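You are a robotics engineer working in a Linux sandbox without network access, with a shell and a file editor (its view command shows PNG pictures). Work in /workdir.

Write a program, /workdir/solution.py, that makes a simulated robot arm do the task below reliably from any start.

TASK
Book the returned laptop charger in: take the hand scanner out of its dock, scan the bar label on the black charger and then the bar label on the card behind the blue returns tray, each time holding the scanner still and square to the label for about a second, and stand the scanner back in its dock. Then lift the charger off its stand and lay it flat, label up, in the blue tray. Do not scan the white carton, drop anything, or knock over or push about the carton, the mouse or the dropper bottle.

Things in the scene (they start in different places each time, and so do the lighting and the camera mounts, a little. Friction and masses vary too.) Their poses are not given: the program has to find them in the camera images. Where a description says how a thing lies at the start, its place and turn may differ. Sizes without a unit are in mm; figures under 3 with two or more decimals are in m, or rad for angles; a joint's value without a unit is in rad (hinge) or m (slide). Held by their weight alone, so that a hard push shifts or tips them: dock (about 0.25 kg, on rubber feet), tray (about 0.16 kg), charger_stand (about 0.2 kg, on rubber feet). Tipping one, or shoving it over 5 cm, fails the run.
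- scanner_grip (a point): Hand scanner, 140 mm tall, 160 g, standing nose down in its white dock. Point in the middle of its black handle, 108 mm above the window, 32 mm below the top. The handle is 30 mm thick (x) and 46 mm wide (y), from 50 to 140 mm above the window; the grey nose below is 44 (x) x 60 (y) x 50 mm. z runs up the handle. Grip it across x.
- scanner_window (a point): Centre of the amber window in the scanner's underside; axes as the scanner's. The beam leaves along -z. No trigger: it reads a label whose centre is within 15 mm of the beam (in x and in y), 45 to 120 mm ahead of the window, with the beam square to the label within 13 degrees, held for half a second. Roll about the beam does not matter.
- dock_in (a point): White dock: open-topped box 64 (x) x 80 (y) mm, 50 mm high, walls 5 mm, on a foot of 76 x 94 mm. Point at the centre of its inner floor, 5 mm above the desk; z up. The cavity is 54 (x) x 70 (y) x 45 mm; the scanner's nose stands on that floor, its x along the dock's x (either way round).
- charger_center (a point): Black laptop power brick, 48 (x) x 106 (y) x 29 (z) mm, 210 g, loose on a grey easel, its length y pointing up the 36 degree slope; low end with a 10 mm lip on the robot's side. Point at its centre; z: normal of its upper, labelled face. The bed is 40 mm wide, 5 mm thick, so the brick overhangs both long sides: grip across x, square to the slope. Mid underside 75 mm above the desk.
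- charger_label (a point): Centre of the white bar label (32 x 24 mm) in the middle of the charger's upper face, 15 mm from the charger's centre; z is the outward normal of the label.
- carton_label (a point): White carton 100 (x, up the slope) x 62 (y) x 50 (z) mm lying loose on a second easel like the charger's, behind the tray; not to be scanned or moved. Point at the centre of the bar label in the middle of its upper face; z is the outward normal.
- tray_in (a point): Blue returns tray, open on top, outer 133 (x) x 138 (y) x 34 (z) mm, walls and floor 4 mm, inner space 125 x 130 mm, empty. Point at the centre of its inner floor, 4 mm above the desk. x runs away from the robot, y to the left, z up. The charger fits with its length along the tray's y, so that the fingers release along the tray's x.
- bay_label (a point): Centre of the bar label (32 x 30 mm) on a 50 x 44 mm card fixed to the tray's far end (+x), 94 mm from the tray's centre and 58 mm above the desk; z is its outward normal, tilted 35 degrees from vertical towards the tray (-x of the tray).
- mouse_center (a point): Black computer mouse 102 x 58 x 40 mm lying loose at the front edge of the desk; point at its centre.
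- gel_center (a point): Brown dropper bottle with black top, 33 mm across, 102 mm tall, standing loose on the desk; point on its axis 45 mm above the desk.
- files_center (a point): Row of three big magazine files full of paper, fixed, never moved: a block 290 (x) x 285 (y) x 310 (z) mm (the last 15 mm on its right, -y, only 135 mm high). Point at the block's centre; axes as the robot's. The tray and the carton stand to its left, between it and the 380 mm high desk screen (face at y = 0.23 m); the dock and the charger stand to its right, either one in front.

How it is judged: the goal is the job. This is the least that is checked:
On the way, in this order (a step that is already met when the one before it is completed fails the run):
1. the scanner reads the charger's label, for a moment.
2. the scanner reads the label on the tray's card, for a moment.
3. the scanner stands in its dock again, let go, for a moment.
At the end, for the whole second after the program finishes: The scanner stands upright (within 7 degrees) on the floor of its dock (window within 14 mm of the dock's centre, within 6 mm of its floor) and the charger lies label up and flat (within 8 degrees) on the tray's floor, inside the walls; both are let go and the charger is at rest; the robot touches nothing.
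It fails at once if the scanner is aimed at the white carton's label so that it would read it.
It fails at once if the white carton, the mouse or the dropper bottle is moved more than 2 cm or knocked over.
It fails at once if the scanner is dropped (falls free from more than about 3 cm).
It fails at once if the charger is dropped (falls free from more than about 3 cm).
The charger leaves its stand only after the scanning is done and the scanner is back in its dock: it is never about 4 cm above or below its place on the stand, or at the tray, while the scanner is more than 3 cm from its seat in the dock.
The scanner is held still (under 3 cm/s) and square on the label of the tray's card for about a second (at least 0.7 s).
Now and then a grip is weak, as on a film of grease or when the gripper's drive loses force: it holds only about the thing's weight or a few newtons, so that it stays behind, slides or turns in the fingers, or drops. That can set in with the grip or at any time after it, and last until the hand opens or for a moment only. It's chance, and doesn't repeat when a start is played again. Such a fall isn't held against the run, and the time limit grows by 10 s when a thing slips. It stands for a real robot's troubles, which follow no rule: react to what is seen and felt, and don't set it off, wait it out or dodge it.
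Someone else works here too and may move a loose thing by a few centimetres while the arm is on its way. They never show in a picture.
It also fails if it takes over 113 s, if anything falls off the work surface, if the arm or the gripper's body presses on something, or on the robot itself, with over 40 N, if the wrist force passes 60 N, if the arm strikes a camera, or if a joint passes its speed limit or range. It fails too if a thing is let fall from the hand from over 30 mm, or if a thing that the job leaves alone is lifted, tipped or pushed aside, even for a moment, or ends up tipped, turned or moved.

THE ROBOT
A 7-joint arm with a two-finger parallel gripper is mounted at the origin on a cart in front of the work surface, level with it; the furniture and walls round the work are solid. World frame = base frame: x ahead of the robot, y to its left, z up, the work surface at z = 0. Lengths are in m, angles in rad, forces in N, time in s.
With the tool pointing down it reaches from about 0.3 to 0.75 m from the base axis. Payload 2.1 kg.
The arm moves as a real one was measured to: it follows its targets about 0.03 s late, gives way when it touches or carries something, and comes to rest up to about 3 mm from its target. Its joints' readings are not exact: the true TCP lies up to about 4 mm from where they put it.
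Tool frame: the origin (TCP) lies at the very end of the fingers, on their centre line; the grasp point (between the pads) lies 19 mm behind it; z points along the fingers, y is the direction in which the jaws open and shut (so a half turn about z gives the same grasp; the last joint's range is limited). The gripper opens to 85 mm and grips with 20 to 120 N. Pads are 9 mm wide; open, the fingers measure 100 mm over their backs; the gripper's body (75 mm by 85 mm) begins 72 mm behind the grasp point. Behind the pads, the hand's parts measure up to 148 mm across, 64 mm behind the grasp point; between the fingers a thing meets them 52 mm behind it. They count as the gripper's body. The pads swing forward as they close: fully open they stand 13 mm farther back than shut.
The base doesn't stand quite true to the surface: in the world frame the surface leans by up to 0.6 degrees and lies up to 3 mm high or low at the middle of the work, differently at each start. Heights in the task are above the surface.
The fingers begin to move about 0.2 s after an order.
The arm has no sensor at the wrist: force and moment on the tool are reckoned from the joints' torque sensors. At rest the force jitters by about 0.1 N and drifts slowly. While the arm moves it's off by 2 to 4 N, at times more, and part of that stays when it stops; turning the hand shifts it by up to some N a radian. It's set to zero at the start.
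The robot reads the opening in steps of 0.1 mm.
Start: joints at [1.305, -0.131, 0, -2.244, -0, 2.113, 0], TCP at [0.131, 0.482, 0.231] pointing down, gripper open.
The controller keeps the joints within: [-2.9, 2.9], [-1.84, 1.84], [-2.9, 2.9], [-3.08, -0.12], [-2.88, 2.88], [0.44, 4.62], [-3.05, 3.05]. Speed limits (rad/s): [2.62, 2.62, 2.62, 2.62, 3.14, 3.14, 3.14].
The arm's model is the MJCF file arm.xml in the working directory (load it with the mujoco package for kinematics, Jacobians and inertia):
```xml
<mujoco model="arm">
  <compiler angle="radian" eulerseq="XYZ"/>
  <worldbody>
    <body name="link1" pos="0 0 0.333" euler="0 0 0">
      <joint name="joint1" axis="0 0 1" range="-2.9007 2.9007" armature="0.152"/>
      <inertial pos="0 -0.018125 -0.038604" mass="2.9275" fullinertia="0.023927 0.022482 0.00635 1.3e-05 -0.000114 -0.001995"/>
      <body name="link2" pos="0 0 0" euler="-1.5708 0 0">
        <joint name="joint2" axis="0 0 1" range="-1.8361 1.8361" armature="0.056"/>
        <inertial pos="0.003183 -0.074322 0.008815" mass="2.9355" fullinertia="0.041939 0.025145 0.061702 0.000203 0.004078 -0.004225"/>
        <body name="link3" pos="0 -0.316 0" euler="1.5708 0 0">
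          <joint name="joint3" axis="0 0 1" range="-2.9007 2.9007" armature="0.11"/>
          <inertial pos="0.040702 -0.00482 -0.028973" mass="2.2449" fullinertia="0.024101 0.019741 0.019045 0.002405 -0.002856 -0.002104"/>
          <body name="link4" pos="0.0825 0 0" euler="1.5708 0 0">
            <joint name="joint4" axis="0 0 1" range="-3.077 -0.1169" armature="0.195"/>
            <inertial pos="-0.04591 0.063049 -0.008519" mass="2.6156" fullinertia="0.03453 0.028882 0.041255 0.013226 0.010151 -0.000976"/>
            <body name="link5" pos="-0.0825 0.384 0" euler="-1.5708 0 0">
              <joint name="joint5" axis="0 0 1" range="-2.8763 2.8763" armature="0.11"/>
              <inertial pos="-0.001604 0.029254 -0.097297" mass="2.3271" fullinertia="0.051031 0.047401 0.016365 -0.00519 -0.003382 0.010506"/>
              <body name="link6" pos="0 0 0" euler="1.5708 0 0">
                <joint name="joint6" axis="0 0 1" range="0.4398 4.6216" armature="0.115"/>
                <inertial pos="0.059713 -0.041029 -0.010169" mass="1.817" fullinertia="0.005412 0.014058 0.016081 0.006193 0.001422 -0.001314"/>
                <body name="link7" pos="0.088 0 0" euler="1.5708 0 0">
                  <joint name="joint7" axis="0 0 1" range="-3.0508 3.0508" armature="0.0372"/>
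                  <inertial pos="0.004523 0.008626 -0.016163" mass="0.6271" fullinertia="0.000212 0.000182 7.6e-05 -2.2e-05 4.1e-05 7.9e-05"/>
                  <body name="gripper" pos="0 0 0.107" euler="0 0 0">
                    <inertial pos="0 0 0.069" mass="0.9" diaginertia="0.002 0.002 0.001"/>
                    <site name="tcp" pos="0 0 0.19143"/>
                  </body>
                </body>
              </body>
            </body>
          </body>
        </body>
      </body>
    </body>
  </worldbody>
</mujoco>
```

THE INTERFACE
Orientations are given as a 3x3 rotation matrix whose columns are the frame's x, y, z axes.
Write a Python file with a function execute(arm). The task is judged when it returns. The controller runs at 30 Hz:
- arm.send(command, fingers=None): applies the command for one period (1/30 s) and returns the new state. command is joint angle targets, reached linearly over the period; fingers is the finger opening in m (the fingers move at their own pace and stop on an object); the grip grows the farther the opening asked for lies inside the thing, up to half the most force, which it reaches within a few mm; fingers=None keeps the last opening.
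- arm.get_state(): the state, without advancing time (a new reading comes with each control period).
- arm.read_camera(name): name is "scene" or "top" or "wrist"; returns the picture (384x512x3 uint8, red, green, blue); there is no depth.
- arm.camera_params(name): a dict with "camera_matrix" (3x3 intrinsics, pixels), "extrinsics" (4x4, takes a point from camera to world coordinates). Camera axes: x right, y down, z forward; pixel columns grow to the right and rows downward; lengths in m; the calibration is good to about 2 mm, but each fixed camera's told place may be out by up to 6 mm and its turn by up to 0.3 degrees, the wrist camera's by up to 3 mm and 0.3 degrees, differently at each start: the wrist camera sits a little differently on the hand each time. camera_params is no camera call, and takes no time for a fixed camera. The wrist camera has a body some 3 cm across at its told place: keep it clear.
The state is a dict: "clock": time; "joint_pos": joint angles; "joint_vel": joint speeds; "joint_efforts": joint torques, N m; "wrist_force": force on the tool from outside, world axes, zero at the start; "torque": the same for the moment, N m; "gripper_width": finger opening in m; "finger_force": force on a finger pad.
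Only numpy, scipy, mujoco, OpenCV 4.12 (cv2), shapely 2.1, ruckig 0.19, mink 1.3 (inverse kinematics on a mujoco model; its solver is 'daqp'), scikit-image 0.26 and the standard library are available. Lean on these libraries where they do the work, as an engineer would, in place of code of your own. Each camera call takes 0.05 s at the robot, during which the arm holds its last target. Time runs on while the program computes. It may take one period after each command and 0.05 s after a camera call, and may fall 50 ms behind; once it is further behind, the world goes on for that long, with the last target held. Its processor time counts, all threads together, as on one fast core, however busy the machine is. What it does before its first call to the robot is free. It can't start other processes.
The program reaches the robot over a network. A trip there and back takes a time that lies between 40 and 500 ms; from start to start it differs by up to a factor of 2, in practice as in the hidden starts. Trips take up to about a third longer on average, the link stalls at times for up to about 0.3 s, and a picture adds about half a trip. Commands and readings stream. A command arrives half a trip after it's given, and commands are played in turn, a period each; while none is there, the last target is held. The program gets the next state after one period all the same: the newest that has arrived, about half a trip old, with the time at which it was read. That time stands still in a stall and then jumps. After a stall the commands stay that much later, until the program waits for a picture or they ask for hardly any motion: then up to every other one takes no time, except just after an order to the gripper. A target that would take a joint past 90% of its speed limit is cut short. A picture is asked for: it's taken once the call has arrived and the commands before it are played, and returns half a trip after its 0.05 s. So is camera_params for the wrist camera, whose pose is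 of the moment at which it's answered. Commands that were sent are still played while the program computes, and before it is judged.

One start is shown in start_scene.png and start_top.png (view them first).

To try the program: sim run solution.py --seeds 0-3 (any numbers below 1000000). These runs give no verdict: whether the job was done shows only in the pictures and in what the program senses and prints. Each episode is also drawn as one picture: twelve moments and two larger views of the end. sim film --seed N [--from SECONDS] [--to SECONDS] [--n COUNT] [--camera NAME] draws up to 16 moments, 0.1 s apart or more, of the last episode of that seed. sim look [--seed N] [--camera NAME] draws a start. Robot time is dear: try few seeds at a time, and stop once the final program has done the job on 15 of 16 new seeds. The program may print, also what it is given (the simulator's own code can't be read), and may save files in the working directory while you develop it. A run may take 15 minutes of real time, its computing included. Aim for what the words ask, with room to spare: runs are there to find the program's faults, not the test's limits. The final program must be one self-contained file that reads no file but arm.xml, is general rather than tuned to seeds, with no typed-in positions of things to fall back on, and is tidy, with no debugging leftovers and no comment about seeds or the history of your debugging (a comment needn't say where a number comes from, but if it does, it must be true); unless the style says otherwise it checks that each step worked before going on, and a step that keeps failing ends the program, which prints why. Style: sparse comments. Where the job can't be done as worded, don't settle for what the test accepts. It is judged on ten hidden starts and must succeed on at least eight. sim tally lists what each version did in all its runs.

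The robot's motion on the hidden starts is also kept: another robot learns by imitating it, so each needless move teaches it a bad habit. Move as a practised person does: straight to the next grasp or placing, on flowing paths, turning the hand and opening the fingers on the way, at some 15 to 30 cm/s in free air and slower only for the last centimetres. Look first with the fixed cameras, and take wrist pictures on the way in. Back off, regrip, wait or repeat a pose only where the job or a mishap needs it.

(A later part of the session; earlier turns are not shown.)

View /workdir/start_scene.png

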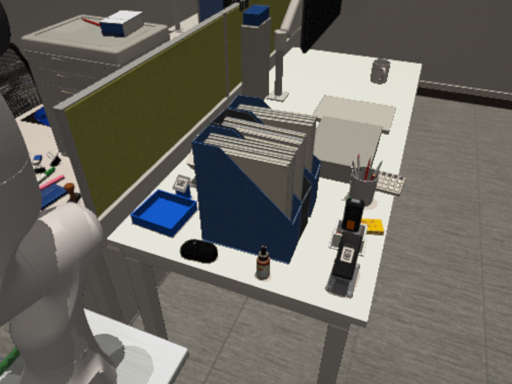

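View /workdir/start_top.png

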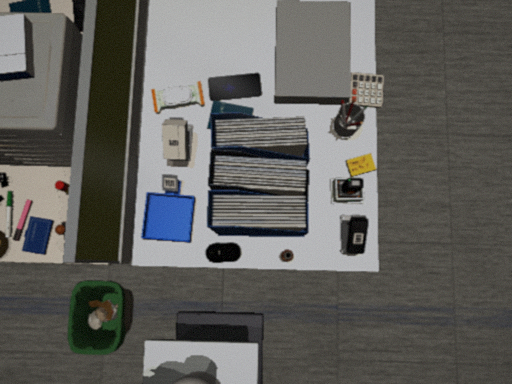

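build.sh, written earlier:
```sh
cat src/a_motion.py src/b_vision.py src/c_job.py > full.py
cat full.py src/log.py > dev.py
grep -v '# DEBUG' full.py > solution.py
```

```bash
cd /workdir && cat src/c_job.py && cat build.sh
```

```bash
cd /workdir && cat src/a_motion.py src/b_vision.py
```

```text


# ---------------------------------------------------------------- the job

SCREEN_Y = 0.23
DOWN = frame(roll=np.pi)
HALF_TURN = frame(yaw=np.pi)
SCANNER_GRIP = frame(z=0.089, yaw=np.pi / 2) @ DOWN
CHARGER_GRIP = frame(z=-0.0075) @ DOWN
CHARGER_LABEL = frame(z=0.015)
SQUARE, LEANING = (.014, .0008, .0008, .02, .1, .005), (.014, .0008, .0008, .08, .1, .005)
SCAN_RANGE = 0.08
PAST_BOTTLE, OVER_FILES = 0.185, 0.39
WEAK_FORCE = 45
TRIES = 5


class Blocked(Mishap):
    """The planned path is not clear."""


class Bump(Mishap):
    """The hand met something."""


class Lost(Mishap):
    """The thing held is gone."""


class Weak(Mishap):
    """The grip is giving way; the thing is put back and gripped anew."""


def level(T, z=None):
    """T's place and heading, stood level."""
    return frame(T[0, 3], T[1, 3], T[2, 3] if z is None else z, np.arctan2(T[1, 0], T[0, 0]))


def distance(A, B):
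    return norm(A[:3, 3] - B[:3, 3])


def posture(T, elbow=0.0, wrist=0.0):
    """A posture that turns the hand about as in T, to start the inverse kinematics from."""
    bearing = np.arctan2(T[1, 3], T[0, 3])
    twist = (bearing - np.arctan2(T[1, 0], T[0, 0]) - wrist + np.pi + 0.3) % (2 * np.pi) - np.pi - 0.3
    return np.array([bearing - elbow, 0.2, elbow, -2.3, wrist, 2.5 + 0.5 * tilt_of(T @ DOWN), max(twist, -2.9)])


class Job:
    def __init__(self, arm):
        self.arm, self.plan = arm, Planner()
        self.state = arm.get_state()
        self.q = np.array(self.state['joint_pos'])
        self.fixed = {name: arm.camera_params(name) for name in ('top', 'scene')}
        wrist = arm.camera_params('wrist')
        self.lens, self.mount = wrist['camera_matrix'], inv(self.tool()) @ wrist['extrinsics']
        self.held = self.dock = None
        self.last_firm = 0.0
        self.unscanned = ['charger', 'tray']
        self.trued = self.fallen = self.astray = self.regrip = False

    def say(self, text):
        print(f"{self.state['clock']:5.1f} s: {text}")

    # ------------------------------------------------------------ moving

    def tool(self):
        return self.plan.fk(self.state['joint_pos'])

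    def target(self):
        return self.plan.fk(self.q)

    def send(self, q, fingers=None):
        self.q = q
        self.state = self.arm.send(q, fingers)
        if self.state['finger_force'] > WEAK_FORCE:
            self.last_firm = self.state['clock']

    def wait(self, periods, fingers=None):
        for _ in range(periods):
            self.send(self.q, fingers)

    def move(self, *legs, then=(), fingers=None, closing=False, limit=25, turn_back=0.0, least=-0.004):
        """Follow the legs. Brakes if the hand meets something, loses what it holds, or feels its grip weaken
        within `turn_back` of where it took hold."""
        path = self.plan.trajectory(self.q, legs, then)
        if min(map(self.plan.clearance, path[::4])) < min(least, self.plan.clearance(self.q) - 0.004):
            raise Blocked('no room for the arm on that path')
        rest = np.array(self.state['wrist_force'])
        peak = 0  # DEBUG
        for i, q in enumerate(path):
            peak = max(peak, norm(self.state['wrist_force'] - rest))  # DEBUG
            if i == len(path) - 1 and peak > 0.7 * limit: self.say(f'PEAK {peak:.1f} of {limit}')  # DEBUG
            self.send(q, 0.0 if closing and i >= len(path) - 6 else fingers)
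            if norm(self.state['wrist_force'] - rest) > limit:
                touched = np.array(self.state['joint_pos'])
                for q in np.linspace(self.q, touched, 4 + int(np.max(np.abs(self.q - touched) / Q_SPEED) / DT))[1:]:
                    self.send(q)
                raise Bump('the hand met something')
            if self.held is not None and (self.emptied() or self.weakened()
                                          and distance(self.tool(), self.plan.fk(self.q_grip)) < turn_back):
                for ahead in np.cumsum(np.linspace(1, 0, 8)[1:]):
                    self.send(np.array([np.interp(i + ahead, np.arange(len(path)), joint) for joint in path.T]))
                raise Lost('it slipped out of the fingers') if self.emptied() else Weak('the grip went weak')

    def weakened(self):
        return self.state['finger_force'] < WEAK_FORCE and self.state['clock'] - self.last_firm > 0.08

    def slipping(self):
        return self.weakened() or distance(self.held, self.as_gripped) > 0.015

    def emptied(self):
        return self.state['gripper_width'] < self.width - 0.014

    def cheapest(self, options, give):
        """Cost and joints of the (pose, posture) option that is soonest reached, uncramped and with a plain wrist."""
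        costs = [(np.inf, None)]
        for T, near in options:
            with suppress(Mishap):
                q = self.plan.ik(T, near, give)
                cramped = max(0, 0.02 - self.plan.clearance(q))
                costs.append((0.5 * norm(q - self.q) + 0.4 * abs(q[4]) + 2 * max(0, q[5] - 3.3) + 400 * cramped, q))
        return min(costs, key=lambda cost: cost[0])

    def files_between(self, A, B):
        low, high = self.plan.boxes['files']
        right, left = sorted([A[1, 3], B[1, 3]])
        return right < high[1] + 0.02 and left > low[1] - 0.02

    def round_files(self, goal, height):
        """Corners that take the TCP to `goal` past the front of the files, if they are in the way."""
        here, (low, high) = self.target(), self.plan.boxes['files']
        if not self.files_between(here, goal):
            return []
        left = high[1] + (0.11 if here[0, 3] > low[0] - 0.15 else 0)
        return [(low[0] - 0.09, np.clip(T[1, 3], low[1] - 0.09, left), height) for T in (here, goal)]

    def over_files(self, start, goal):
        return [(*T[:2, 3], max(T[2, 3], OVER_FILES)) for T in (start, goal)] if self.files_between(start, goal) else []

    def reach_in(self, goal, depth):
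        """Slide the open fingers the last `depth` round a thing and start them closing."""
        backs = () if self.regrip else (depth, 0.012)
        legs = [(self.plan.ik(self.plan.fk(goal) @ frame(z=-back), goal), NEAR) for back in backs]
        self.move(*legs, (goal, 1.5 * SLOW), closing=True, limit=15)

    def grip(self, model, pose, thickness):
        widths = []
        while len(widths) < 40 and not (len(widths) > 3 and np.ptp(widths[-3:]) < 3e-4
                                        and (self.state['finger_force'] > WEAK_FORCE or widths[-1] < 0.003)):
            self.wait(1, 0.0)
            widths.append(self.state['gripper_width'])
        if abs(widths[-1] - thickness) > 0.007:
            raise Mishap(f'the fingers closed to {widths[-1] * 1000:.0f} mm')
        if self.state['finger_force'] < WEAK_FORCE:
            self.let_go(0.074)
            raise Weak('the grip is weak')
        self.model, self.width, self.q_grip = model, widths[-1], self.q
        # The pads have turned the thing square to themselves.
        held, across = inv(self.tool()) @ pose, 0 if model is SCANNER else 1
        square = Rotation.align_vectors((0, np.sign(held[1, across]), 0), held[:3, across])[0].as_matrix()
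        held[:3, :3] = square @ held[:3, :3]
        self.hold(held)
        self.as_gripped = self.held

    def hold(self, held):
        self.held = held
        if self.model is SCANNER:
            self.plan.carry(apply(held, np.array([(0, -.01, .02), (0, .01, .02), (0, 0, .06)])), 0.027)
        else:
            self.plan.carry(apply(held, np.array([(-.03, 0, 0), (0, 0, 0), (.03, 0, 0)])), 0.026)

    def let_go(self, opening):
        self.held = None
        self.plan.carry()
        self.wait(11, opening)

    # ------------------------------------------------------------ seeing

    def fixed_view(self, name):
        image = self.arm.read_camera(name)
        self.state = self.arm.get_state()
        return View(image, self.fixed[name]['camera_matrix'], self.fixed[name]['extrinsics'])

    def wrist_view(self):
        """A wrist picture with the hand masked; also measures how the thing held sits in the fingers."""
        image = self.arm.read_camera('wrist')
        self.state = self.arm.get_state()
        tool = self.tool()
        view = View(image, self.lens, tool @ self.mount)
        hide_hand(view, tool, self.state['gripper_width'])
        if self.held is not None:
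            if self.emptied():
                raise Lost('it slipped out of the fingers')
            T, quality = self.fit_held(view, tool)
            self.say(f'in hand {quality:.2f} {(inv(tool) @ T - self.as_gripped)[:3, 3].round(4)} {turn(self.as_gripped, inv(tool) @ T).round(3)}')  # DEBUG
            if quality < 0.4:
                raise Mishap('cannot see how it sits in the fingers')
            self.hold(inv(tool) @ T)
            for part in self.model:
                view.hide(apply(T, part.corners))
        return view

    def fit_held(self, view, tool):
        """Pose of the thing held. Its depth is the least sure, so that is kept unless it has clearly slid."""
        T, pads, reaches = tool @ self.held, tool @ frame(z=-0.015), (10, 5, 3, 2)
        kept = refine([view], self.model, T, pads, (.005, .003, .0002, .01, .05, .02), reaches)
        poses = grid(T, pads, span(.021, .003), (0,), np.arange(-.01, .05, .005), pitch=span(1, .05))
        free = refine([view], self.model, search([view], self.model, T, poses, .002), pads,
                      (.01, .003, .02, .01, .1, .02), reaches)
        slid = abs((free[0] - T)[:3, 3] @ tool[:3, 2]) > 0.006
        return free if free[1] > kept[1] + (-0.02 if slid else 0.1) else kept

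    def find(self, view, model, T, name, step=0.004):
        """The thing last seen at T, which may have been moved since."""
        found, quality = locate([view], model, T, 0.056, 0.056, 0.3, step)
        self.say(f'{name} {quality:.2f} {found[:3, 3].round(4)} {(found - T)[:3, 3].round(4)} {turn(T, found).round(3)}')  # DEBUG
        if quality < 0.55:
            raise Mishap(f'the {name} is not to be seen')
        return found

    def survey(self):
        top, scene = self.fixed_view('top'), self.fixed_view('scene')
        front, quality = locate([top, scene], FILE_FRONT, frame(0.5, -0.15), 0.15, 0.2, 0, 0.012, 0.001)
        self.say(f'files {quality:.2f} {front[:3, 3].round(4)}')  # DEBUG
        if quality < 0.3:
            raise Mishap('the files are not to be seen')
        x, y = front[0, 3] + 0.13, front[1, 3]
        poses = []
        for name, model, T, half_y, step in (
                ('tray', TRAY, frame(x - 0.1, (y + .1425 + SCREEN_Y) / 2), 0.06, 0.008),
                ('scanner', DOCKED, frame(x - 0.07, y - 0.25) @ SEAT, 0.08, 0.004),
                ('charger', CHARGER, frame(x - 0.07, y - 0.25, 0.075, 0, -SLOPE) @ frame(z=0.0145), 0.09, 0.006)):
            T, quality = locate([top], model, T, 0.15, half_y, 0.5, step, 0.001)
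            self.say(f'{name} {quality:.2f} {T[:3, 3].round(4)} {turn(np.eye(4), T).round(3)}')  # DEBUG
            if quality < 0.55:
                raise Mishap(f'the {name} is not to be seen')
            poses.append(T)
        self.tray, self.scanner, self.charger = poses
        self.plan.boxes = {'files': [(x - .145, y - .1275, -1), (x + .145, y + .1425, .31)],
                           'low files': [(x - .145, y - .1425, -1), (x + .145, y, .135)],
                           'screen': [(x - .24, SCREEN_Y, -1), (x + 1, SCREEN_Y + .1, .38)]}

    # ------------------------------------------------------------ the scanner

    def take_scanner(self):
        for _ in range(3):
            if not self.regrip:
                above = shifted(level(self.scanner) @ SCANNER_GRIP, z=0.095)
                vias = self.round_files(above, 0.28)
                self.move((self.plan.ik(above, posture(above)), FAST if vias else NEAR, vias), fingers=0.068)
            before = self.scanner
            try:
                self.scanner = self.find(self.wrist_view(), SCANNER, before, 'scanner', 0.003)
            except Mishap:
                if self.fallen:
                    raise Failure('the scanner has fallen outside its dock, and cannot be stood up again')
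                raise
            if not self.trued and distance(before, self.scanner) < 0.014:
                # So small a difference is the top camera's error, which the other things largely share.
                error = (self.scanner - before)[:2, 3]
                self.charger, self.tray = shifted(self.charger, *error), shifted(self.tray, *error / 2)
            self.trued, self.fallen = True, False
            if distance(before, self.scanner) < 0.03:
                break
        under = level(self.scanner) @ inv(SEAT)
        self.dock = level(self.dock, under[2, 3]) if self.dock is not None and distance(self.dock, under) < 0.01 else under
        goal = self.plan.ik(level(self.scanner) @ SCANNER_GRIP, self.q, (.0008, .0008, .0008, .005, .04, .005))
        self.reach_in(goal, 0.065)
        self.grip(SCANNER, self.scanner, 0.029)

    def aim(self, label, near, roll=0.0):
        """Joints that hold the scanner square on the label."""
        T = label @ frame(z=SCAN_RANGE, yaw=roll) @ inv(self.held)
        return self.plan.ik(T, near, (.001, .001, .008, .05, .05, .35), apply(self.held, np.array([0, 0, -SCAN_RANGE])))

    def go_to_label(self, label):
        goal = self.aim(label, posture(label @ SCANNER_GRIP))
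        T, here, legs = self.plan.fk(goal), self.target(), []
        vias = self.round_files(T, PAST_BOTTLE + self.held[2, 3])
        height = (here @ self.held)[2, 3]
        if height < 0.07:
            legs = [(self.plan.ik(shifted(here, z=0.085 - height), self.q), 1.3 * NEAR)]
        if height < 0.14:
            vias = [(*here[:2, 3], min(T[2, 3] + 0.25 * distance(here, T), 0.31)), *vias]
        self.move(*legs, (goal, FAST, vias), turn_back=0.4)

    def scan(self, name):
        """Hold the scanner on a label until pictures about a second apart both show it on target."""
        model, mark = {'charger': (CHARGER, CHARGER_LABEL), 'tray': (TRAY, CARD)}[name]
        self.go_to_label(getattr(self, name) @ mark)
        since = None
        for _ in range(9):
            view = self.wrist_view()
            if name == 'charger' and self.slipping():
                raise Weak('the scanner is slipping')
            try:
                setattr(self, name, self.find(view, model, getattr(self, name), name, 0.005))
            except Mishap:
                # The scanner may hide it: look past it from the side.
                self.move((self.aim(getattr(self, name) @ mark @ frame(-0.05, 0, 0.04), self.q), NEAR))
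                setattr(self, name, self.find(self.wrist_view(), model, getattr(self, name), name, 0.005))
            label = getattr(self, name) @ mark
            seen = inv(self.tool() @ self.held) @ label
            self.say(f'label at {seen[:3, 3].round(4)} {np.degrees(tilt_of(seen)):.1f}')  # DEBUG
            allowed = 0.0075 if since is None else 0.0095
            if max(abs(seen[:2, 3])) > allowed or abs(seen[2, 3] + SCAN_RANGE) > 0.018 or tilt_of(seen) > 0.12:
                since = None
                self.move((self.aim(label, self.q, -np.arctan2(seen[1, 0], seen[0, 0])), NEAR))
            elif since is None:
                since = self.state['clock']
                self.wait(14)
            elif self.state['clock'] - since > 0.75:
                return
        raise Mishap(f"the scanner would not settle on the {name}'s label")

    def look_at_dock(self):
        """Find the dock from just above it or, if its faint edges are not where they were, from higher up."""
        seat = self.dock @ SEAT
        look = shifted(seat, x=-0.015, z=0.09) @ inv(self.held)
        height = PAST_BOTTLE + self.held[2, 3]
        vias = [*self.round_files(look, height), (*look[:2, 3], height)]
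        self.move((self.plan.ik(look, self.q_grip, LOOSE), FAST, vias))
        dock, quality = locate([self.wrist_view()], DOCK, self.dock, 0.004, 0.004, 0.06, 0.002, 0.001)
        self.say(f'dock {quality:.2f} {(dock - self.dock)[:3, 3].round(4)} {turn(self.dock, dock).round(3)}')  # DEBUG
        if quality < 0.5 or distance(dock, self.dock) > 0.005:
            self.move((self.plan.ik(shifted(seat, x=-0.045, z=0.17) @ inv(self.held), self.q, LOOSE), FAST, []))
            dock, quality = locate([self.wrist_view()], DOCK, self.dock, 0.05, 0.05, 0.25, 0.0025, 0.001)
            self.say(f'dock {quality:.2f} {(dock - self.dock)[:3, 3].round(4)} {turn(self.dock, dock).round(3)}')  # DEBUG
            if quality < 0.35:
                raise Mishap('the dock is not to be seen')
        self.dock = level(dock, self.dock[2, 3])

    def dock_scanner(self):
        seat = self.dock @ SEAT
        goal = self.plan.ik(shifted(seat, z=-0.001) @ inv(self.held), self.q_grip)
        T, height = self.plan.fk(goal), (self.target() @ self.held - seat)[2, 3]
        legs = [(self.plan.ik(shifted(T, z=z), goal), speed)
                for z, speed in ((0.06, NEAR), (0.038, SLOW), (0.012, 2 * SLOW)) if z < height]
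        if height > 0.07:
            legs[0] += ([shifted(T, z=(height + 0.06) / 2)[:3, 3]],)
        try:
            self.move(*legs, (goal, SLOW), limit=10)
        except Bump:
            if (self.tool() @ self.held)[2, 3] > seat[2, 3] + 0.012:
                raise
        held = self.held
        self.let_go(0.068)
        T, quality = refine([self.wrist_view()], SCANNER, self.tool() @ held, level_axes(seat),
                            (.005, .005, .005, .05, .05, .05), (14, 8, 4, 2))
        self.say(f'docked {quality:.2f} {(T - seat)[:3, 3].round(4)} {np.degrees(tilt_of(T)):.1f}')  # DEBUG
        self.scanner = seat
        if quality < 0.45 or distance(T, seat) > 0.012 or tilt_of(T) > 0.1:
            raise Mishap('the scanner does not stand in its dock')

    # ------------------------------------------------------------ the charger

    def in_tray(self):
        T = inv(self.tray) @ self.charger
        self.say(f'in tray {T[:3, 3].round(4)} {np.degrees(tilt_of(T)):.1f}')  # DEBUG
        return T[2, 3] < 0.027 and tilt_of(T) < 0.11 and np.all(np.abs(apply(T, BRICK)[:, :2]) < (0.068, 0.07))

    def search_desk(self):
        """Clear the top camera's view and look for the charger, label up, on the desk or on the files."""
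        low, high = np.array(self.plan.boxes['files'])
        here = self.target()
        aside = level(here) @ DOWN
        aside[:3, 3] = low[0] - 0.14, np.clip(here[1, 3], -0.3, 0.1), OVER_FILES
        self.move((self.plan.ik(aside, self.q, LOOSE), FAST, [(*here[:2, 3], max(here[2, 3], 0.3))]))
        top, (x, y, _) = self.fixed_view('top'), (low + high) / 2
        self.charger, quality = max((locate([top], CHARGER, frame(x, y, z), half_x, half_y, np.pi / 2, 0.006, 0.001)
                                     for z, half_x, half_y in ((0.02, 0.23, 0.36), (high[2] + 0.01, 0.15, 0.15))),
                                    key=lambda fit: fit[1])
        self.say(f'fallen {quality:.2f} {self.charger[:3, 3].round(4)}')  # DEBUG
        if quality < 0.6:
            raise Failure('the charger has fallen, and does not lie label up on the desk')
        self.astray = False
        if np.all((low < self.charger[:3, 3])[:2] & (self.charger[:3, 3] < high)[:2]) != (self.charger[2, 3] > 0.2):
            # Seen at the wrong height: slide it along the camera's line of sight to the right one.
            z = 0.02 if self.charger[2, 3] > 0.2 else high[2] + 0.01
            sight = self.charger[:3, 3] - top.pose[:3, 3]
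            self.charger = shifted(self.charger, *sight * (z - self.charger[2, 3]) / sight[2])

    def find_fallen(self, view):
        """The charger, which may lean on something."""
        T = locate([view], CHARGER, self.charger, 0.056, 0.056, 0.4, 0.004)[0]
        for _ in range(2):
            along = T[:3, 3] - view.pose[:3, 3]
            poses = np.concatenate([grid(shifted(T, *along * share), T, span(.004, .004), span(.004, .004),
                                         pitch=span(.45, .15), roll=span(.45, .15)) for share in span(0.16, 0.04)])
            T = search([view], CHARGER, T, poses, 0.002)
        T, quality = refine([view], CHARGER, T, T, (.02, .02, .03, .3, .3, .1), (8, 5, 3, 2))
        self.say(f'fallen {quality:.2f} {T[:3, 3].round(4)} {np.degrees(tilt_of(T)):.1f}')  # DEBUG
        if quality < 0.55:
            raise Mishap('the charger is not to be seen')
        return T

    def charger_grip(self):
        """Joints that grip the charger and the give they use: the hand leans aside only if the files crowd it."""
        grips = [self.charger @ flip @ CHARGER_GRIP for flip in (np.eye(4), HALF_TURN)]
        options = [(T, posture(T, *bend)) for T in grips for bend in ((0, 1), (-.6, 1.2), (.6, .3), (.6, -.8))]
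        cost, goal = self.cheapest(options, SQUARE)
        if cost > 2.8:
            leaning_cost, leaning = self.cheapest(options, LEANING)
            if leaning_cost < cost - 0.3:
                return leaning, LEANING
        if goal is None:
            raise Mishap('the charger is out of reach')
        return goal, SQUARE

    def go_to_charger(self, goal):
        here, look = self.target(), shifted(self.plan.fk(goal) @ frame(z=-0.045), z=0.055)
        legs, vias, boxes = [], self.over_files(here, look), dict(self.plan.boxes)
        if norm((here - self.scanner)[:2, 3]) < 0.03 and here[2, 3] < 0.16:
            del self.plan.boxes['scanner']  # the fingers are still round it
            legs = [(self.plan.ik(shifted(here, z=0.165 - here[2, 3]), self.q), 1.3 * NEAR)]
            vias = [(*here[:2, 3], 0.22)]
        q = self.plan.ik(look, goal, LOOSE)
        try:
            self.move(*legs, (q, FAST, vias), then=[goal], fingers=0.074, least=0.008)
        except Blocked:
            wide = [(T[0, 3], T[1, 3] - 0.04, 0.3) for T in (here, look)]
            self.move(*legs, (q, FAST, wide), then=[goal], fingers=0.074)
        self.plan.boxes = boxes

    def take_charger(self):
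        """Grip the charger, unless it turns out to lie in the tray already."""
        x, y = self.scanner[:2, 3]
        self.plan.boxes['scanner'] = [(x - .019, y - .026, 0), (x + .019, y + .026, .145)]
        goal, give = (self.q, LEANING) if self.regrip else self.charger_grip()
        flip = np.eye(4) if self.plan.fk(goal)[:3, 0] @ self.charger[:3, 0] > 0 else HALF_TURN
        for _ in range(3):
            if not self.regrip:
                self.go_to_charger(goal)
            view, before = self.wrist_view(), self.charger
            try:
                self.charger = self.find_fallen(view) if self.fallen else self.find(view, CHARGER, before, 'charger')
            except Mishap:
                self.astray = self.fallen
                raise
            if self.fallen and distance(self.charger, self.tray) < 0.12:
                with suppress(Mishap):
                    self.tray = self.find(view, TRAY, self.tray, 'tray', 0.005)
                if self.in_tray():
                    return
            goal = self.plan.ik(self.charger @ flip @ CHARGER_GRIP, goal, give)
            if distance(before, self.charger) < 0.03:
                break
        self.reach_in(goal, 0.04)
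        self.grip(CHARGER, self.charger, 0.046)

    def put_charger_back(self):
        """Set it down a little up the slope: on the stand's lip it would slide off."""
        self.charger = self.charger @ frame(x=0.012 if tilt_of(self.charger) > 0.3 else 0.0)
        down, over = (self.plan.ik(self.charger @ frame(z=z) @ inv(self.held), self.q_grip) for z in (0, 0.018))
        legs = [(over, NEAR)] if distance(self.target(), self.plan.fk(down)) > 0.025 else []
        with suppress(Bump):
            self.move(*legs, (down, SLOW), limit=10)
        self.fallen = True
        self.let_go(0.074)

    def laying(self):
        """Joints that lay the charger in the tray, whichever way round suits the arm. If it has turned far in
        the fingers, the hand leans only a little and sets its low end down."""
        lean = np.arctan2(self.held[0, 2], -self.held[2, 2])
        options = []
        for yaw in (np.pi / 2, -np.pi / 2):
            T = level(self.tray) @ frame(yaw=yaw) @ inv(self.held)
            T = T @ frame(*self.held[:3, 3], pitch=np.clip(lean, -0.2, 0.2) - lean) @ frame(*-self.held[:3, 3])
            T = shifted(T, z=self.tray[2, 3] + 0.0015 - apply(T @ self.held, BRICK)[:, 2].min())
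            options.append((T, posture(T, 0.7)))
        goal = self.cheapest(options, (.006, .01, .0008, .02, .02, .05))[1]
        if goal is None:
            raise Mishap('the tray is out of reach')
        return goal

    def lay_charger(self, turn_back=0.04):
        here, goal = self.target(), self.laying()
        look, legs = shifted(self.plan.fk(goal), z=0.095), []
        if distance(here @ self.held, self.charger) < 0.01:
            clear = here @ frame(z=-0.02)
            here = shifted(clear, z=0.05)
            legs = [(self.plan.ik(clear, self.q), NEAR), (self.plan.ik(here, self.q, LOOSE), FAST)]
        self.move(*legs, (self.plan.ik(look, goal), FAST, self.over_files(here, look)), then=[goal],
                  turn_back=turn_back if legs else 0.0)
        self.tray = self.find(self.wrist_view(), TRAY, self.tray, 'tray', 0.005)
        goal = self.laying()
        over, nearly = (self.plan.ik(shifted(self.plan.fk(goal), z=z), goal) for z in (0.055, 0.015))
        try:
            self.move((over, NEAR, []), (nearly, 0.8 * NEAR), (goal, SLOW), limit=10)
        except Bump:
            if distance(self.tool(), self.plan.fk(goal)) > 0.015:
                raise
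        self.charger, self.fallen = level(self.tool() @ self.held, self.tray[2, 3] + 0.0185), True
        self.let_go(0.072)
        self.charger, quality = refine([self.wrist_view()], CHARGER, self.charger, level_axes(self.charger),
                                       (.005, .005, .005, .1, .1, .1), (14, 8, 4, 2))
        self.say(f'laid {quality:.2f}')  # DEBUG
        if quality < 0.5 or not self.in_tray():
            raise Mishap('the charger does not lie flat in the tray')
        self.move((self.plan.ik(shifted(self.target(), z=0.09), self.q), 1.5 * NEAR))

    # ------------------------------------------------------------ the whole

    def back_off(self):
        """Draw the hand up from whatever it was working at."""
        if self.held is None:
            self.let_go(0.074)
        here = self.target()
        with suppress(Mishap):
            if here[2, 3] < 0.17:
                out = here @ frame(z=-0.025)
                self.move((self.plan.ik(out, self.q), NEAR), (self.plan.ik(shifted(out, z=0.06), self.q, LOOSE), NEAR),
                          limit=40)

    def persist(self, name, step):
        self.regrip = False
        for _ in range(TRIES):
            try:
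                return step()
            except Mishap as reason:
                self.say(f'{name}: {reason}')
                if isinstance(reason, Lost):
                    self.held, self.fallen = None, True
                    self.astray = self.model is CHARGER and distance(self.tool(), self.charger) > 0.12
                self.regrip = isinstance(reason, Weak)
                if self.plan.boxes and not self.regrip:
                    self.back_off()
        raise Failure(f'{name} went wrong {TRIES} times')

    def scanning(self):
        if self.held is None:
            self.take_scanner()
        while self.unscanned:
            try:
                self.scan(self.unscanned[0])
                self.unscanned.pop(0)
            except Weak:
                self.wrist_view()
                if self.slipping():
                    if norm((self.tool() @ self.held - self.dock)[:2, 3]) > 0.03:
                        self.look_at_dock()
                    self.dock_scanner()
                    raise
        self.look_at_dock()
        self.dock_scanner()

    def returning(self):
        if self.held is None:
            if self.astray:
                self.search_desk()
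            self.take_charger()
        if self.held is not None:
            try:
                self.lay_charger()
            except Weak:
                self.wrist_view()
                if self.slipping() and norm(turn(self.held, self.as_gripped)) < 0.2:
                    self.put_charger_back()
                    raise
                self.lay_charger(turn_back=0.0)


def execute(arm):
    cv2.setNumThreads(1)
    job = Job(arm)
    try:
        job.persist('looking over the desk', job.survey)
        job.persist('scanning', job.scanning)
        job.persist('returning the charger', job.returning)
        job.say('done')
    except Failure as reason:
        job.say(f'stopped: {reason}')
cat src/a_motion.py src/b_vision.py src/c_job.py > full.py
cat full.py src/log.py > dev.py
grep -v '# DEBUG' full.py > solution.py
```

```text
"""Book a returned charger in: scan it and the tray's card, dock the scanner, lay the charger in the tray."""
from contextlib import suppress
from typing import NamedTuple

import cv2
import mujoco
import numpy as np
from scipy.linalg import block_diag
from scipy.optimize import least_squares
from scipy.spatial.transform import Rotation

DT = 1 / 30
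Q_LOW = np.array([-2.9, -1.84, -2.9, -3.08, -2.88, 0.44, -3.05])
Q_HIGH = np.array([2.9, 1.84, 2.9, -0.12, 2.88, 4.62, 3.05])
Q_SPEED = 0.6 * np.array([2.62, 2.62, 2.62, 2.62, 3.14, 3.14, 3.14])
FAST, NEAR, SLOW = 0.27, 0.12, 0.04
TURN_SPEED = 1.6
MARGIN = 0.04
ROUNDING = 0.14
inv = np.linalg.inv
norm = np.linalg.norm


class Mishap(Exception):
    """A step went wrong and may be tried again."""


class Failure(Exception):
    """The job cannot go on."""


def frame(x=0.0, y=0.0, z=0.0, yaw=0.0, pitch=0.0, roll=0.0):
    T = np.eye(4)
    T[:3, :3] = Rotation.from_euler('ZYX', [yaw, pitch, roll]).as_matrix()
    T[:3, 3] = x, y, z
    return T


def motion(twist):
    T = np.eye(4)
    T[:3, :3], T[:3, 3] = cv2.Rodrigues(twist[3:])[0], twist[:3]
    return T


def shifted(T, x=0.0, y=0.0, z=0.0):
    T = T.copy()
    T[:3, 3] += x, y, z
    return T


def apply(T, points):
    return points @ T[:3, :3].T + T[:3, 3]


def turn(A, B):
    """Rotation vector, in world axes, from frame A to frame B."""
    return cv2.Rodrigues(B[:3, :3] @ A[:3, :3].T)[0].ravel()


def tilt_of(T):
    return np.arccos(np.clip(T[2, 2], -1, 1))


# ---------------------------------------------------------------- motion

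# Spheres that stand in for the arm: body, centre in the body's frame, radius.
SPHERES = np.array([
    (1, 0, -.08, 0, .06), (1, 0, 0, -.12, .06), (1, 0, 0, 0, .06),
    (2, 0, 0, .08, .06), (2, 0, -.1, 0, .06), (2, 0, -.17, 0, .06),
    (4, 0, 0, .04, .065), (4, -.08, .095, 0, .06), (5, 0, 0, -.22, .06),
    (5, 0, .05, -.18, .05), (5, 0, .085, -.11, .035), (5, 0, .095, -.05, .035),
    (5, 0, .075, 0, .056), (6, 0, 0, 0, .055), (6, .088, .03, 0, .052), (6, .088, -.01, 0, .052),
    (7, 0, 0, .07, .048), (7, .05, .05, .085, .025),
    (8, 0, 0, .03, .043), (8, 0, .005, .075, .039), (8, 0, -.005, .075, .039), (8, 0, .052, .108, .022),
    (8, 0, -.052, .108, .022), (8, -.082, -.008, .02, .019), (8, 0, .035, .175, .012), (8, 0, -.035, .175, .012)])
BASE, WRIST = (i.ravel() for i in np.meshgrid(np.arange(6), np.arange(12, 24)))
TOOL_LENGTH = 0.19143
EXACT = (.0008, .0008, .0008, .005, .005, .005)
LOOSE = (.0008, .0008, .0008, .13, .13, .4)
FREE = (.008, .008, .008, .15, .15, .4)
ORIGIN = np.zeros(3)


class Planner:
    """Inverse kinematics that spends the arm's freedom on staying clear of boxes and of itself."""

    def __init__(self):
        self.model = mujoco.MjModel.from_xml_path('arm.xml')
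        self.data = mujoco.MjData(self.model)
        self.boxes = {}
        self.carry()

    def carry(self, centres=(), radius=0.0):
        """Add spheres, centred in the tool frame, for what the hand holds."""
        self.spheres = np.vstack([SPHERES, *[(8, x, y, z + TOOL_LENGTH, radius) for x, y, z in centres]])

    def fk(self, q):
        self.data.qpos[:] = q
        mujoco.mj_kinematics(self.model, self.data)
        T = np.eye(4)
        T[:3, :3] = self.data.site_xmat[0].reshape(3, 3)
        T[:3, 3] = self.data.site_xpos[0]
        return T

    def gaps(self):
        """Clearances at the last fk() and their derivatives by the joints."""
        d, body, radius = self.data, self.spheres[:, 0].astype(int), self.spheres[:, 4]
        P = d.xpos[body] + np.einsum('nij,nj->ni', d.xmat[body].reshape(-1, 3, 3), self.spheres[:, 1:4])
        J = np.cross(d.xaxis, P[:, None] - d.xanchor) * (body[:, None] > np.arange(7))[..., None]
        boxes = np.array(list(self.boxes.values()))[:, :, None]
        out = P - boxes.mean(1)
        over = np.abs(out) - (boxes[:, 1] - boxes[:, 0]) / 2
        deepest = over.max(-1, keepdims=True)
        away = np.where(deepest > 0, np.maximum(over, 0), over == deepest) * np.sign(out)
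        length = norm(away, axis=-1, keepdims=True) + 1e-9
        gap = np.where(deepest > 0, length, deepest)[..., 0] - radius
        apart = P[WRIST] - P[BASE]
        distance = norm(apart, axis=1)
        return (np.r_[gap.ravel(), distance - radius[WRIST] - radius[BASE]],
                np.vstack([np.einsum('bnk,njk->bnj', away / length, J).reshape(-1, 7),
                           np.einsum('nk,njk->nj', apart / distance[:, None], J[WRIST] - J[BASE])]))

    def clearance(self, q):
        self.fk(q)
        return self.gaps()[0].min()

    def terms(self, q, T, give, point=ORIGIN, wary=True):
        """How far the tool misses T, and the Gauss-Newton terms of that miss, the joint limits and the clearances."""
        now, d = self.fk(q), self.data
        p, axes, weight = apply(now, point), T[:3, :3].T, 0.8 / np.array(give)
        miss = np.concatenate([axes @ (p - apply(T, point)), axes @ turn(T, now)])
        gap, slope = self.gaps() if wary else (np.zeros(0), np.zeros((0, 7)))
        push = 50 * np.minimum(gap - MARGIN, 0) + 150 * np.minimum(gap - MARGIN / 2, 0)
        slope = slope * (50 * (gap < MARGIN) + 150 * (gap < MARGIN / 2))[:, None]
        beyond = 100 * (q - np.clip(q, Q_LOW + 0.1, Q_HIGH - 0.1))
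        J = weight[:, None] * np.vstack([axes @ np.cross(d.xaxis, p - d.xanchor).T, axes @ d.xaxis.T])
        return (miss, J.T @ J + slope.T @ slope + np.diag(1e4 * (beyond != 0)),
                J.T @ (weight * miss) + slope.T @ push + 100 * beyond)

    def solve(self, T, near, give, point, q):
        for i in range(50):
            miss, H, g = self.terms(q, T, give, point)
            step = -np.linalg.solve(H + (2 + i / 4) * np.eye(7), g + q - near)
            q = q + step * min(1, 0.25 / np.abs(step).max())
            if np.abs(step).max() < 2e-3:
                break
        return q, self.terms(q, T, give, point)[0]

    def ik(self, T, near, give=EXACT, point=ORIGIN):
        """Joints close to `near` that put the tool at T. To gain clearance its `point` may shift along, and
        turn about, T's axes by up to `give`."""
        q, miss = self.solve(T, near, give, point, np.array(near, float))
        if np.any(np.abs(miss) > give):
            miss = np.clip(miss, -np.array(give), give)
            T = T @ frame(*point) @ motion(miss) @ frame(*-point)
            q, miss = self.solve(T, q, EXACT, point, q)
            if norm(miss[:3]) > 0.003 or norm(miss[3:]) > 0.04:
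                raise Mishap(f'the hand cannot reach {T[:3, 3].round(3)}')
        return np.clip(q, Q_LOW + 0.02, Q_HIGH - 0.02)

    def leg(self, q0, q1, vias=None):
        """Samples (joints, pose, give) from q0 (left out) to q1. The TCP runs straight or, given `vias`,
        freely round those corners."""
        A, B = self.fk(q0), self.fk(q1)
        corners = np.array([A[:3, 3], *(vias or ()), B[:3, 3]])
        line, t = [corners[0]], np.linspace(0, 1, 12)[:, None]
        for i in range(1, len(corners) - 1):
            arms = corners[[i - 1, i + 1]] - corners[i]
            shares = [1 if i == 1 else 0.5, 1 if i == len(corners) - 2 else 0.5]
            arms *= np.minimum(shares, ROUNDING / (norm(arms, axis=1) + 1e-9))[:, None]
            line.extend(corners[i] + (1 - t) ** 2 * arms[0] + t ** 2 * arms[1])
        line = np.array(line + [corners[-1]])
        along = np.r_[0, np.cumsum(norm(np.diff(line, axis=0), axis=1) + 1e-9)]
        count = int(max(along[-1] / 0.03, np.abs(q1 - q0).max() / 0.2)) + 1
        # The hand leans the short way, and twists the way that the joints' ranges call for.
        lean = Rotation.align_vectors(B[:3, 2], A[:3, 2])[0].as_rotvec()
        rest = A[:3, :3].T @ cv2.Rodrigues(-lean)[0] @ B[:3, :3]
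        frames = [self.fk(q) for q in np.linspace(q0, q1, 7)]
        twist = np.unwrap([sum(turn(a, b) @ a[:3, 2] for a, b in zip(frames, frames[1:])),
                           np.arctan2(rest[1, 0], rest[0, 0])])[1]
        samples = []
        for s in np.arange(1, count) / count:
            T = motion(np.r_[ORIGIN, s * lean]) @ A @ motion(np.r_[ORIGIN, 0, 0, s * twist])
            T[:3, 3] = [np.interp(s * along[-1], along, c) for c in line.T]
            samples.append((q0 + s * (q1 - q0), T, EXACT if vias is None else FREE))
        return samples + [(q1, B, EXACT)]

    def smooth(self, q, samples):
        """The smoothest joint path from q through the samples to the last one's joints."""
        path = np.array([q] + [sample[0] for sample in samples])
        first, second = (np.diff(np.eye(len(path)), n, axis=0) for n in (1, 2))
        rough = 8 * first.T @ first + 60 * second.T @ second
        for i in range(18 if len(samples) > 1 else 0):
            _, H, g = zip(*(self.terms(q, T, give, wary=i > 3) for q, (_, T, give) in zip(path[1:-1], samples)))
            H = block_diag(*H) + np.kron(rough[1:-1, 1:-1] + (2 + i / 2) * np.eye(len(H)), np.eye(7))
            step = -np.linalg.solve(H, np.ravel(g + (rough @ path)[1:-1])).reshape(-1, 7)
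            path[1:-1] += step * min(1, (0.15 if i > 3 else 0.5) / np.abs(step).max())
            if i > 3 and np.abs(step).max() < 0.01:
                break
        return np.clip(path, Q_LOW + 0.01, Q_HIGH - 0.01)

    def trajectory(self, q, legs, then=()):
        """One command a period through legs of (joints, speed[, vias]), blended without a stop. It ends in a
        posture that suits the joints `then` to come."""
        samples, speeds = [], []
        for goal, speed, *vias in legs:
            samples += self.leg(samples[-1][0] if samples else q, goal, *vias)
            speeds += [speed] * (len(samples) - len(speeds))
        for goal in then:
            samples += self.leg(samples[-1][0], goal)
        path = self.smooth(q, samples)[:len(speeds) + 1]
        poses = [self.fk(q) for q in path]
        times = np.cumsum([0] + [max(norm(B[:3, 3] - A[:3, 3]) / speed, norm(turn(A, B)) / TURN_SPEED,
                                     np.max(np.abs(step) / Q_SPEED), 1e-4)
                                 for A, B, step, speed in zip(poses, poses[1:], np.diff(path, axis=0), speeds)])
        window = np.hanning(19 if times[-1] > 0.6 else 11)[1:-1]
        clock = np.arange(2 - len(window), times[-1] / DT + len(window)) * DT
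        return np.array([np.convolve(np.interp(clock, times, joint), window / window.sum(), 'valid')
                         for joint in path.T]).T


# ---------------------------------------------------------------- vision

def prism(hx, hy, *heights, x=0.0, corner=0.0):
    """Corners, in m, of rounded rectangles (half sizes in mm) at the given heights."""
    angles = np.radians([0, 45, 90] if corner else [0])
    ring = [(x + i * (hx - corner + corner * np.cos(a)), j * (hy - corner + corner * np.sin(a)))
            for i in (-1, 1) for j in (-1, 1) for a in angles]
    return np.array([(*p, z) for z in heights for p in ring]) / 1000


GREY, BLUE = 0, 1
SLOPE = np.radians(36)
CARD = frame(0.094, 0, 0.058, pitch=-np.radians(35))
SEAT = frame(z=0.005)
HANDLE = np.vstack([prism(15, 23, 50, 136, corner=8), prism(12, 20, 140, corner=7)])
NOSE = np.vstack([prism(22, 30, 0, 49, corner=6), prism(23, 31, 33, 40)])
BRICK = np.vstack([prism(53, 24, -11, 11, corner=5), prism(50, 21, -14.5, 14.5, corner=4)])



class Part(NamedTuple):
    """A convex part of a model; models list the parts nearest to the camera first."""
    corners: np.ndarray
    contrast: float  # inside minus outside, in log units, that counts as a clear outline; 0: outline not used
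    channel: int = GREY
    solid: bool = True
    facing: np.ndarray = None  # normal of a face that shows from one side only


def walls(hx, hy, low, high, outward, contrast):
    corners = prism(hx, hy, low, high)
    return [Part(corners[corners @ n > 0], contrast, facing=outward * n) for n in np.r_[np.eye(3)[:2], -np.eye(3)[:2]]]


DISPLAY = Part(prism(6.3, 10.7, 141), .3, solid=False, facing=np.array([0, 0, 1]))
SCANNER = [DISPLAY, Part(HANDLE, -.4), Part(prism(22.5, 0.7, 38, 40) - (0, .0303, 0), -.15, BLUE, False), Part(NOSE, 0)]
DOCKED = [DISPLAY, Part(HANDLE, -.4), Part(prism(23, 31, 37, 40), -.3)]
DOCK = [*walls(32, 40, 5, 50, 1, -.04), *walls(27, 35, 5, 50, -1, -.04), Part(prism(32, 40, 5, 50), 0),
        Part(prism(38, 47, 5), .04)]
CHARGER = [Part(prism(16.3, 12.3, 15), .5, solid=False, facing=np.array([0, 0, 1])), Part(BRICK, -.4)]
TRAY = [Part(apply(CARD, prism(15, 16, 0)), .2, solid=False), Part(apply(CARD, prism(22, 25, 0)), 0),
        Part(prism(66.5, 69, 0, 34), .4, BLUE)]
FILE_FRONT = [Part(np.array([(0, 123, 0), (0, -123, 0), (0, -123, 140), (0, 53, 305), (0, 123, 305)]) / 1000, .3, BLUE)]


class View:
    """A calibrated picture, with a mask of what is hidden."""

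    def __init__(self, image, matrix, pose):
        self.pose, self.focal = pose, matrix[0, 0]
        self.P = matrix @ inv(pose)[:3]
        rgb = image.astype(np.float32)
        self.grey = cv2.GaussianBlur(rgb.mean(2), (0, 0), 0.6)
        blue = cv2.GaussianBlur(np.log((rgb[..., 2] + 25) / (rgb[..., 0] + 25)), (0, 0), 0.6)
        self.contrast = np.log(self.grey + 10), blue
        self.sharp = self.grey, cv2.GaussianBlur(rgb[..., 2] - rgb[..., 0], (0, 0), 0.6)
        self.hidden = np.zeros(image.shape[:2], np.uint8)

    def project(self, points):
        p = points @ self.P[:, :3].T + self.P[:, 3]
        return p[..., :2] / np.maximum(p[..., 2:], 0.01)

    def hide(self, points):
        hull = cv2.convexHull(self.project(points).round().astype(np.int32))
        cv2.fillConvexPoly(self.hidden, hull, 1)
        cv2.polylines(self.hidden, [hull], True, 1, 5)

    def read(self, plane, pixels, outside=np.nan):
        return cv2.remap(plane, np.ascontiguousarray(pixels, np.float32), None, cv2.INTER_LINEAR,
                         borderValue=outside)

    def open_at(self, pixels):
        return self.read(self.hidden, pixels, 1) == 0

    def outline(self, model, T, count):
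        """About `count` samples of the model's outlines at pose T: point and outward normal in the model's
        frame, channel, signed contrast."""
        eye = apply(inv(T), self.pose[:3, 3])
        model = [part for part in model if part.facing is None or part.facing @ (eye - part.corners[0]) > 0]
        hulls = []
        for corners, *_ in model:
            pixels = self.project(apply(T, corners)).astype(np.float32)
            order = cv2.convexHull(pixels, returnPoints=False).ravel()
            steps = norm(np.diff(pixels[np.r_[order, order[0]]], axis=0), axis=1)
            hulls.append((corners[np.r_[order, order[0]]], pixels[order], np.r_[0, np.cumsum(steps + 1e-6)]))
        spacing = sum(hull[2][-1] for hull, part in zip(hulls, model) if part.contrast) / count
        rows, covers = [np.zeros((0, 8))], []
        for (loop, pixels, along), (corners, contrast, channel, solid, _) in zip(hulls, model):
            if contrast:
                at = np.arange(spacing / 2, along[-1], spacing)
                points = np.transpose([np.interp(at, along, c) for c in loop.T])
                normals = np.cross(np.diff(loop, axis=0)[np.searchsorted(along, at) - 1], points - eye)
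                normals *= np.sign(np.sum(normals * (points - corners.mean(0)), 1))[:, None]
                normals /= norm(normals, axis=1, keepdims=True) + 1e-12
                seen = np.array([all(cv2.pointPolygonTest(c, tuple(p), True) < -1.5 for c in covers)
                                 for p in self.project(apply(T, points))], bool)
                rows.append(np.c_[points, normals, np.tile([channel, contrast], (len(at), 1))][seen])
            if solid:
                covers.append(pixels)
        rows = np.vstack(rows)
        return rows[:, :3], rows[:, 3:6], rows[:, 6], rows[:, 7]

    def match(self, outline, poses, reach):
        """For each pose, the share of the outline that shows its contrast `reach` to either side, and the
        share in view."""
        points, normals, channels, contrast = outline
        reach = max(reach, 1.1 * norm(poses[len(poses) // 2, :3, 3] - self.pose[:3, 3]) / self.focal)
        pairs = np.c_[np.vstack([points - reach * normals, points + reach * normals]), np.ones(2 * len(points))]
        rows = (self.P @ poses).astype(np.float32).transpose(1, 0, 2).reshape(-1, 4)
        u, v, depth = (rows @ pairs.T.astype(np.float32)).reshape(3, len(poses), -1)
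        pixels = cv2.merge([u / depth, v / depth])
        total, seen = np.zeros(len(poses)), np.zeros(len(poses))
        for channel in np.unique(channels):
            plane = np.where(self.hidden, np.nan, self.contrast[int(channel)])
            mine = channels == channel
            inside, outside = np.split(self.read(plane, pixels[:, np.tile(mine, 2)]), 2, axis=1)
            step = np.clip((inside - outside) / contrast[mine].astype(np.float32), -1, 1)
            valid = step == step
            total += np.sum(step, 1, where=valid)
            seen += valid.sum(1)
        return total / len(points), seen / len(points)

    def edges(self, outline, T, reach):
        """Model points, and the picture's edges (pixel, normal) found within `reach` pixels of them."""
        points, normals, channels, contrast = outline
        pixels = self.project(apply(T, points))
        across = self.project(apply(T, points + 1e-3 * normals)) - pixels
        across /= norm(across, axis=1, keepdims=True)
        offsets = np.arange(-reach - 1.25, reach + 1.3, 0.25)
        probes = pixels[:, None] + offsets[:, None] * across[:, None]
        sharp, level = (np.where(channels[:, None] == GREY, self.read(planes[0], probes), self.read(planes[1], probes))
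                        for planes in (self.sharp, self.contrast))
        clear = np.nan_to_num((level[:, :-8] - level[:, 8:]) / contrast[:, None])
        slope = np.nan_to_num((sharp[:, :-8] - sharp[:, 8:]) * np.sign(contrast)[:, None])
        peak = (slope[:, 1:-1] >= slope[:, :-2]) & (slope[:, 1:-1] > slope[:, 2:]) & (clear[:, 1:-1] > 0.3)
        merit = peak * np.minimum(clear[:, 1:-1], 1) * np.exp(-0.5 * (offsets[5:-5] / reach) ** 2)
        row, best = np.arange(len(points)), merit.argmax(1)
        a, b, c = (slope[row, best + i] for i in range(3))
        found = pixels + across * (offsets[best + 5] + 0.125 * (a - c) / np.minimum(a - 2 * b + c, -1e-6))[:, None]
        good = (merit[row, best] > 0) & self.open_at(found[None])[0]
        return points[good], found[good], across[good]


def grid(T, axes, x=(0,), y=(0,), z=(0,), yaw=(0,), pitch=(0,), roll=(0,)):
    """T shifted and turned in the frame `axes` by every combination of the values."""
    turns = np.stack(np.meshgrid(yaw, pitch, roll), -1).reshape(-1, 3)
    shifts = np.stack(np.meshgrid(x, y, z), -1).reshape(-1, 3)
    moves = np.tile(np.eye(4), (len(shifts), len(turns), 1, 1))
    moves[..., :3, :3] = Rotation.from_euler('ZYX', turns).as_matrix()
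    moves[..., :3, 3] = shifts[:, None]
    return axes @ moves.reshape(-1, 4, 4) @ (inv(axes) @ T)


def span(half, step):
    return np.arange(-round(half / step), round(half / step) + 1) * step


def level_axes(T):
    return frame(*T[:3, 3])


def search(views, model, T, poses, reach):
    score = 0
    for view in views:
        outline = view.outline(model, T, 56)
        score = score + np.concatenate([view.match(outline, chunk, reach)[0]
                                        for chunk in np.array_split(poses, len(poses) // 2000 + 1)])
    return poses[np.argmax(score)]


def refine(views, model, T, axes, doubt, reaches=(5, 3, 2)):
    """Fit the model's outlines to the edges nearby; `doubt` is how far (x, y, z, turns about x, y, z) in `axes`
    T may be out. Returns the pose and how well the outlines in view match, up to 1."""
    local, doubt, change = inv(axes) @ T, np.array(doubt), np.zeros(6)

    def pose(change):
        return axes @ motion(change * doubt) @ local

    def errors(change):
        T = pose(change)
        misses = np.concatenate([np.sum((view.project(apply(T, points)) - pixels) * across, 1)
                                 for view, (points, pixels, across) in zip(views, found)])
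        return np.r_[weight * misses, change]

    for reach in reaches:
        T = pose(change)
        outlines = [view.outline(model, T, 160) for view in views]
        found = [view.edges(outline, T, reach) for view, outline in zip(views, outlines)]
        for _ in range(2):
            weight = 1
            weight = 0.7 / np.sqrt(1 + (4 * errors(change)[:-6] / reach) ** 2)
            change = least_squares(errors, change, method='lm', max_nfev=15).x
    T = pose(change)
    matched, seen = np.sum([view.match(outline, T[None], 0.0015) for view, outline in zip(views, outlines)], 0)
    return T, float(matched[0] / max(seen[0], 0.25 * len(views)))


def locate(views, model, T, half_x, half_y, half_yaw, step, height_doubt=0.003):
    """Pose of a thing that stands on the desk somewhere about T."""
    yaw_step = step / 0.04
    T = search(views, model, T, grid(T, level_axes(T), span(half_x, step), span(half_y, step),
                                     yaw=span(half_yaw, yaw_step)), 0.8 * step)
    T = search(views, model, T, grid(T, level_axes(T), span(step, step / 3), span(step, step / 3),
                                     yaw=span(min(half_yaw, 1.5 * yaw_step), yaw_step / 3)), 0.4 * step)
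    return refine(views, model, T, level_axes(T), (.02, .02, height_doubt, .003, .003, .2 if half_yaw else .003))


def hide_hand(view, tool, width):
    for side in (-1, 1):
        for half_x, near, far, low, high in ((.005, width / 2, width / 2 + .009, -.045, 0),
                                             (.013, width / 2 + .003, width / 2 + .028, -.065, -.045),
                                             (.018, width / 2 + .012, .076, -.1, -.068)):
            view.hide(apply(tool, np.array([(x, side * y, z) for x in (-half_x, half_x)
                                            for y in (near, far) for z in (low, high)])))
```

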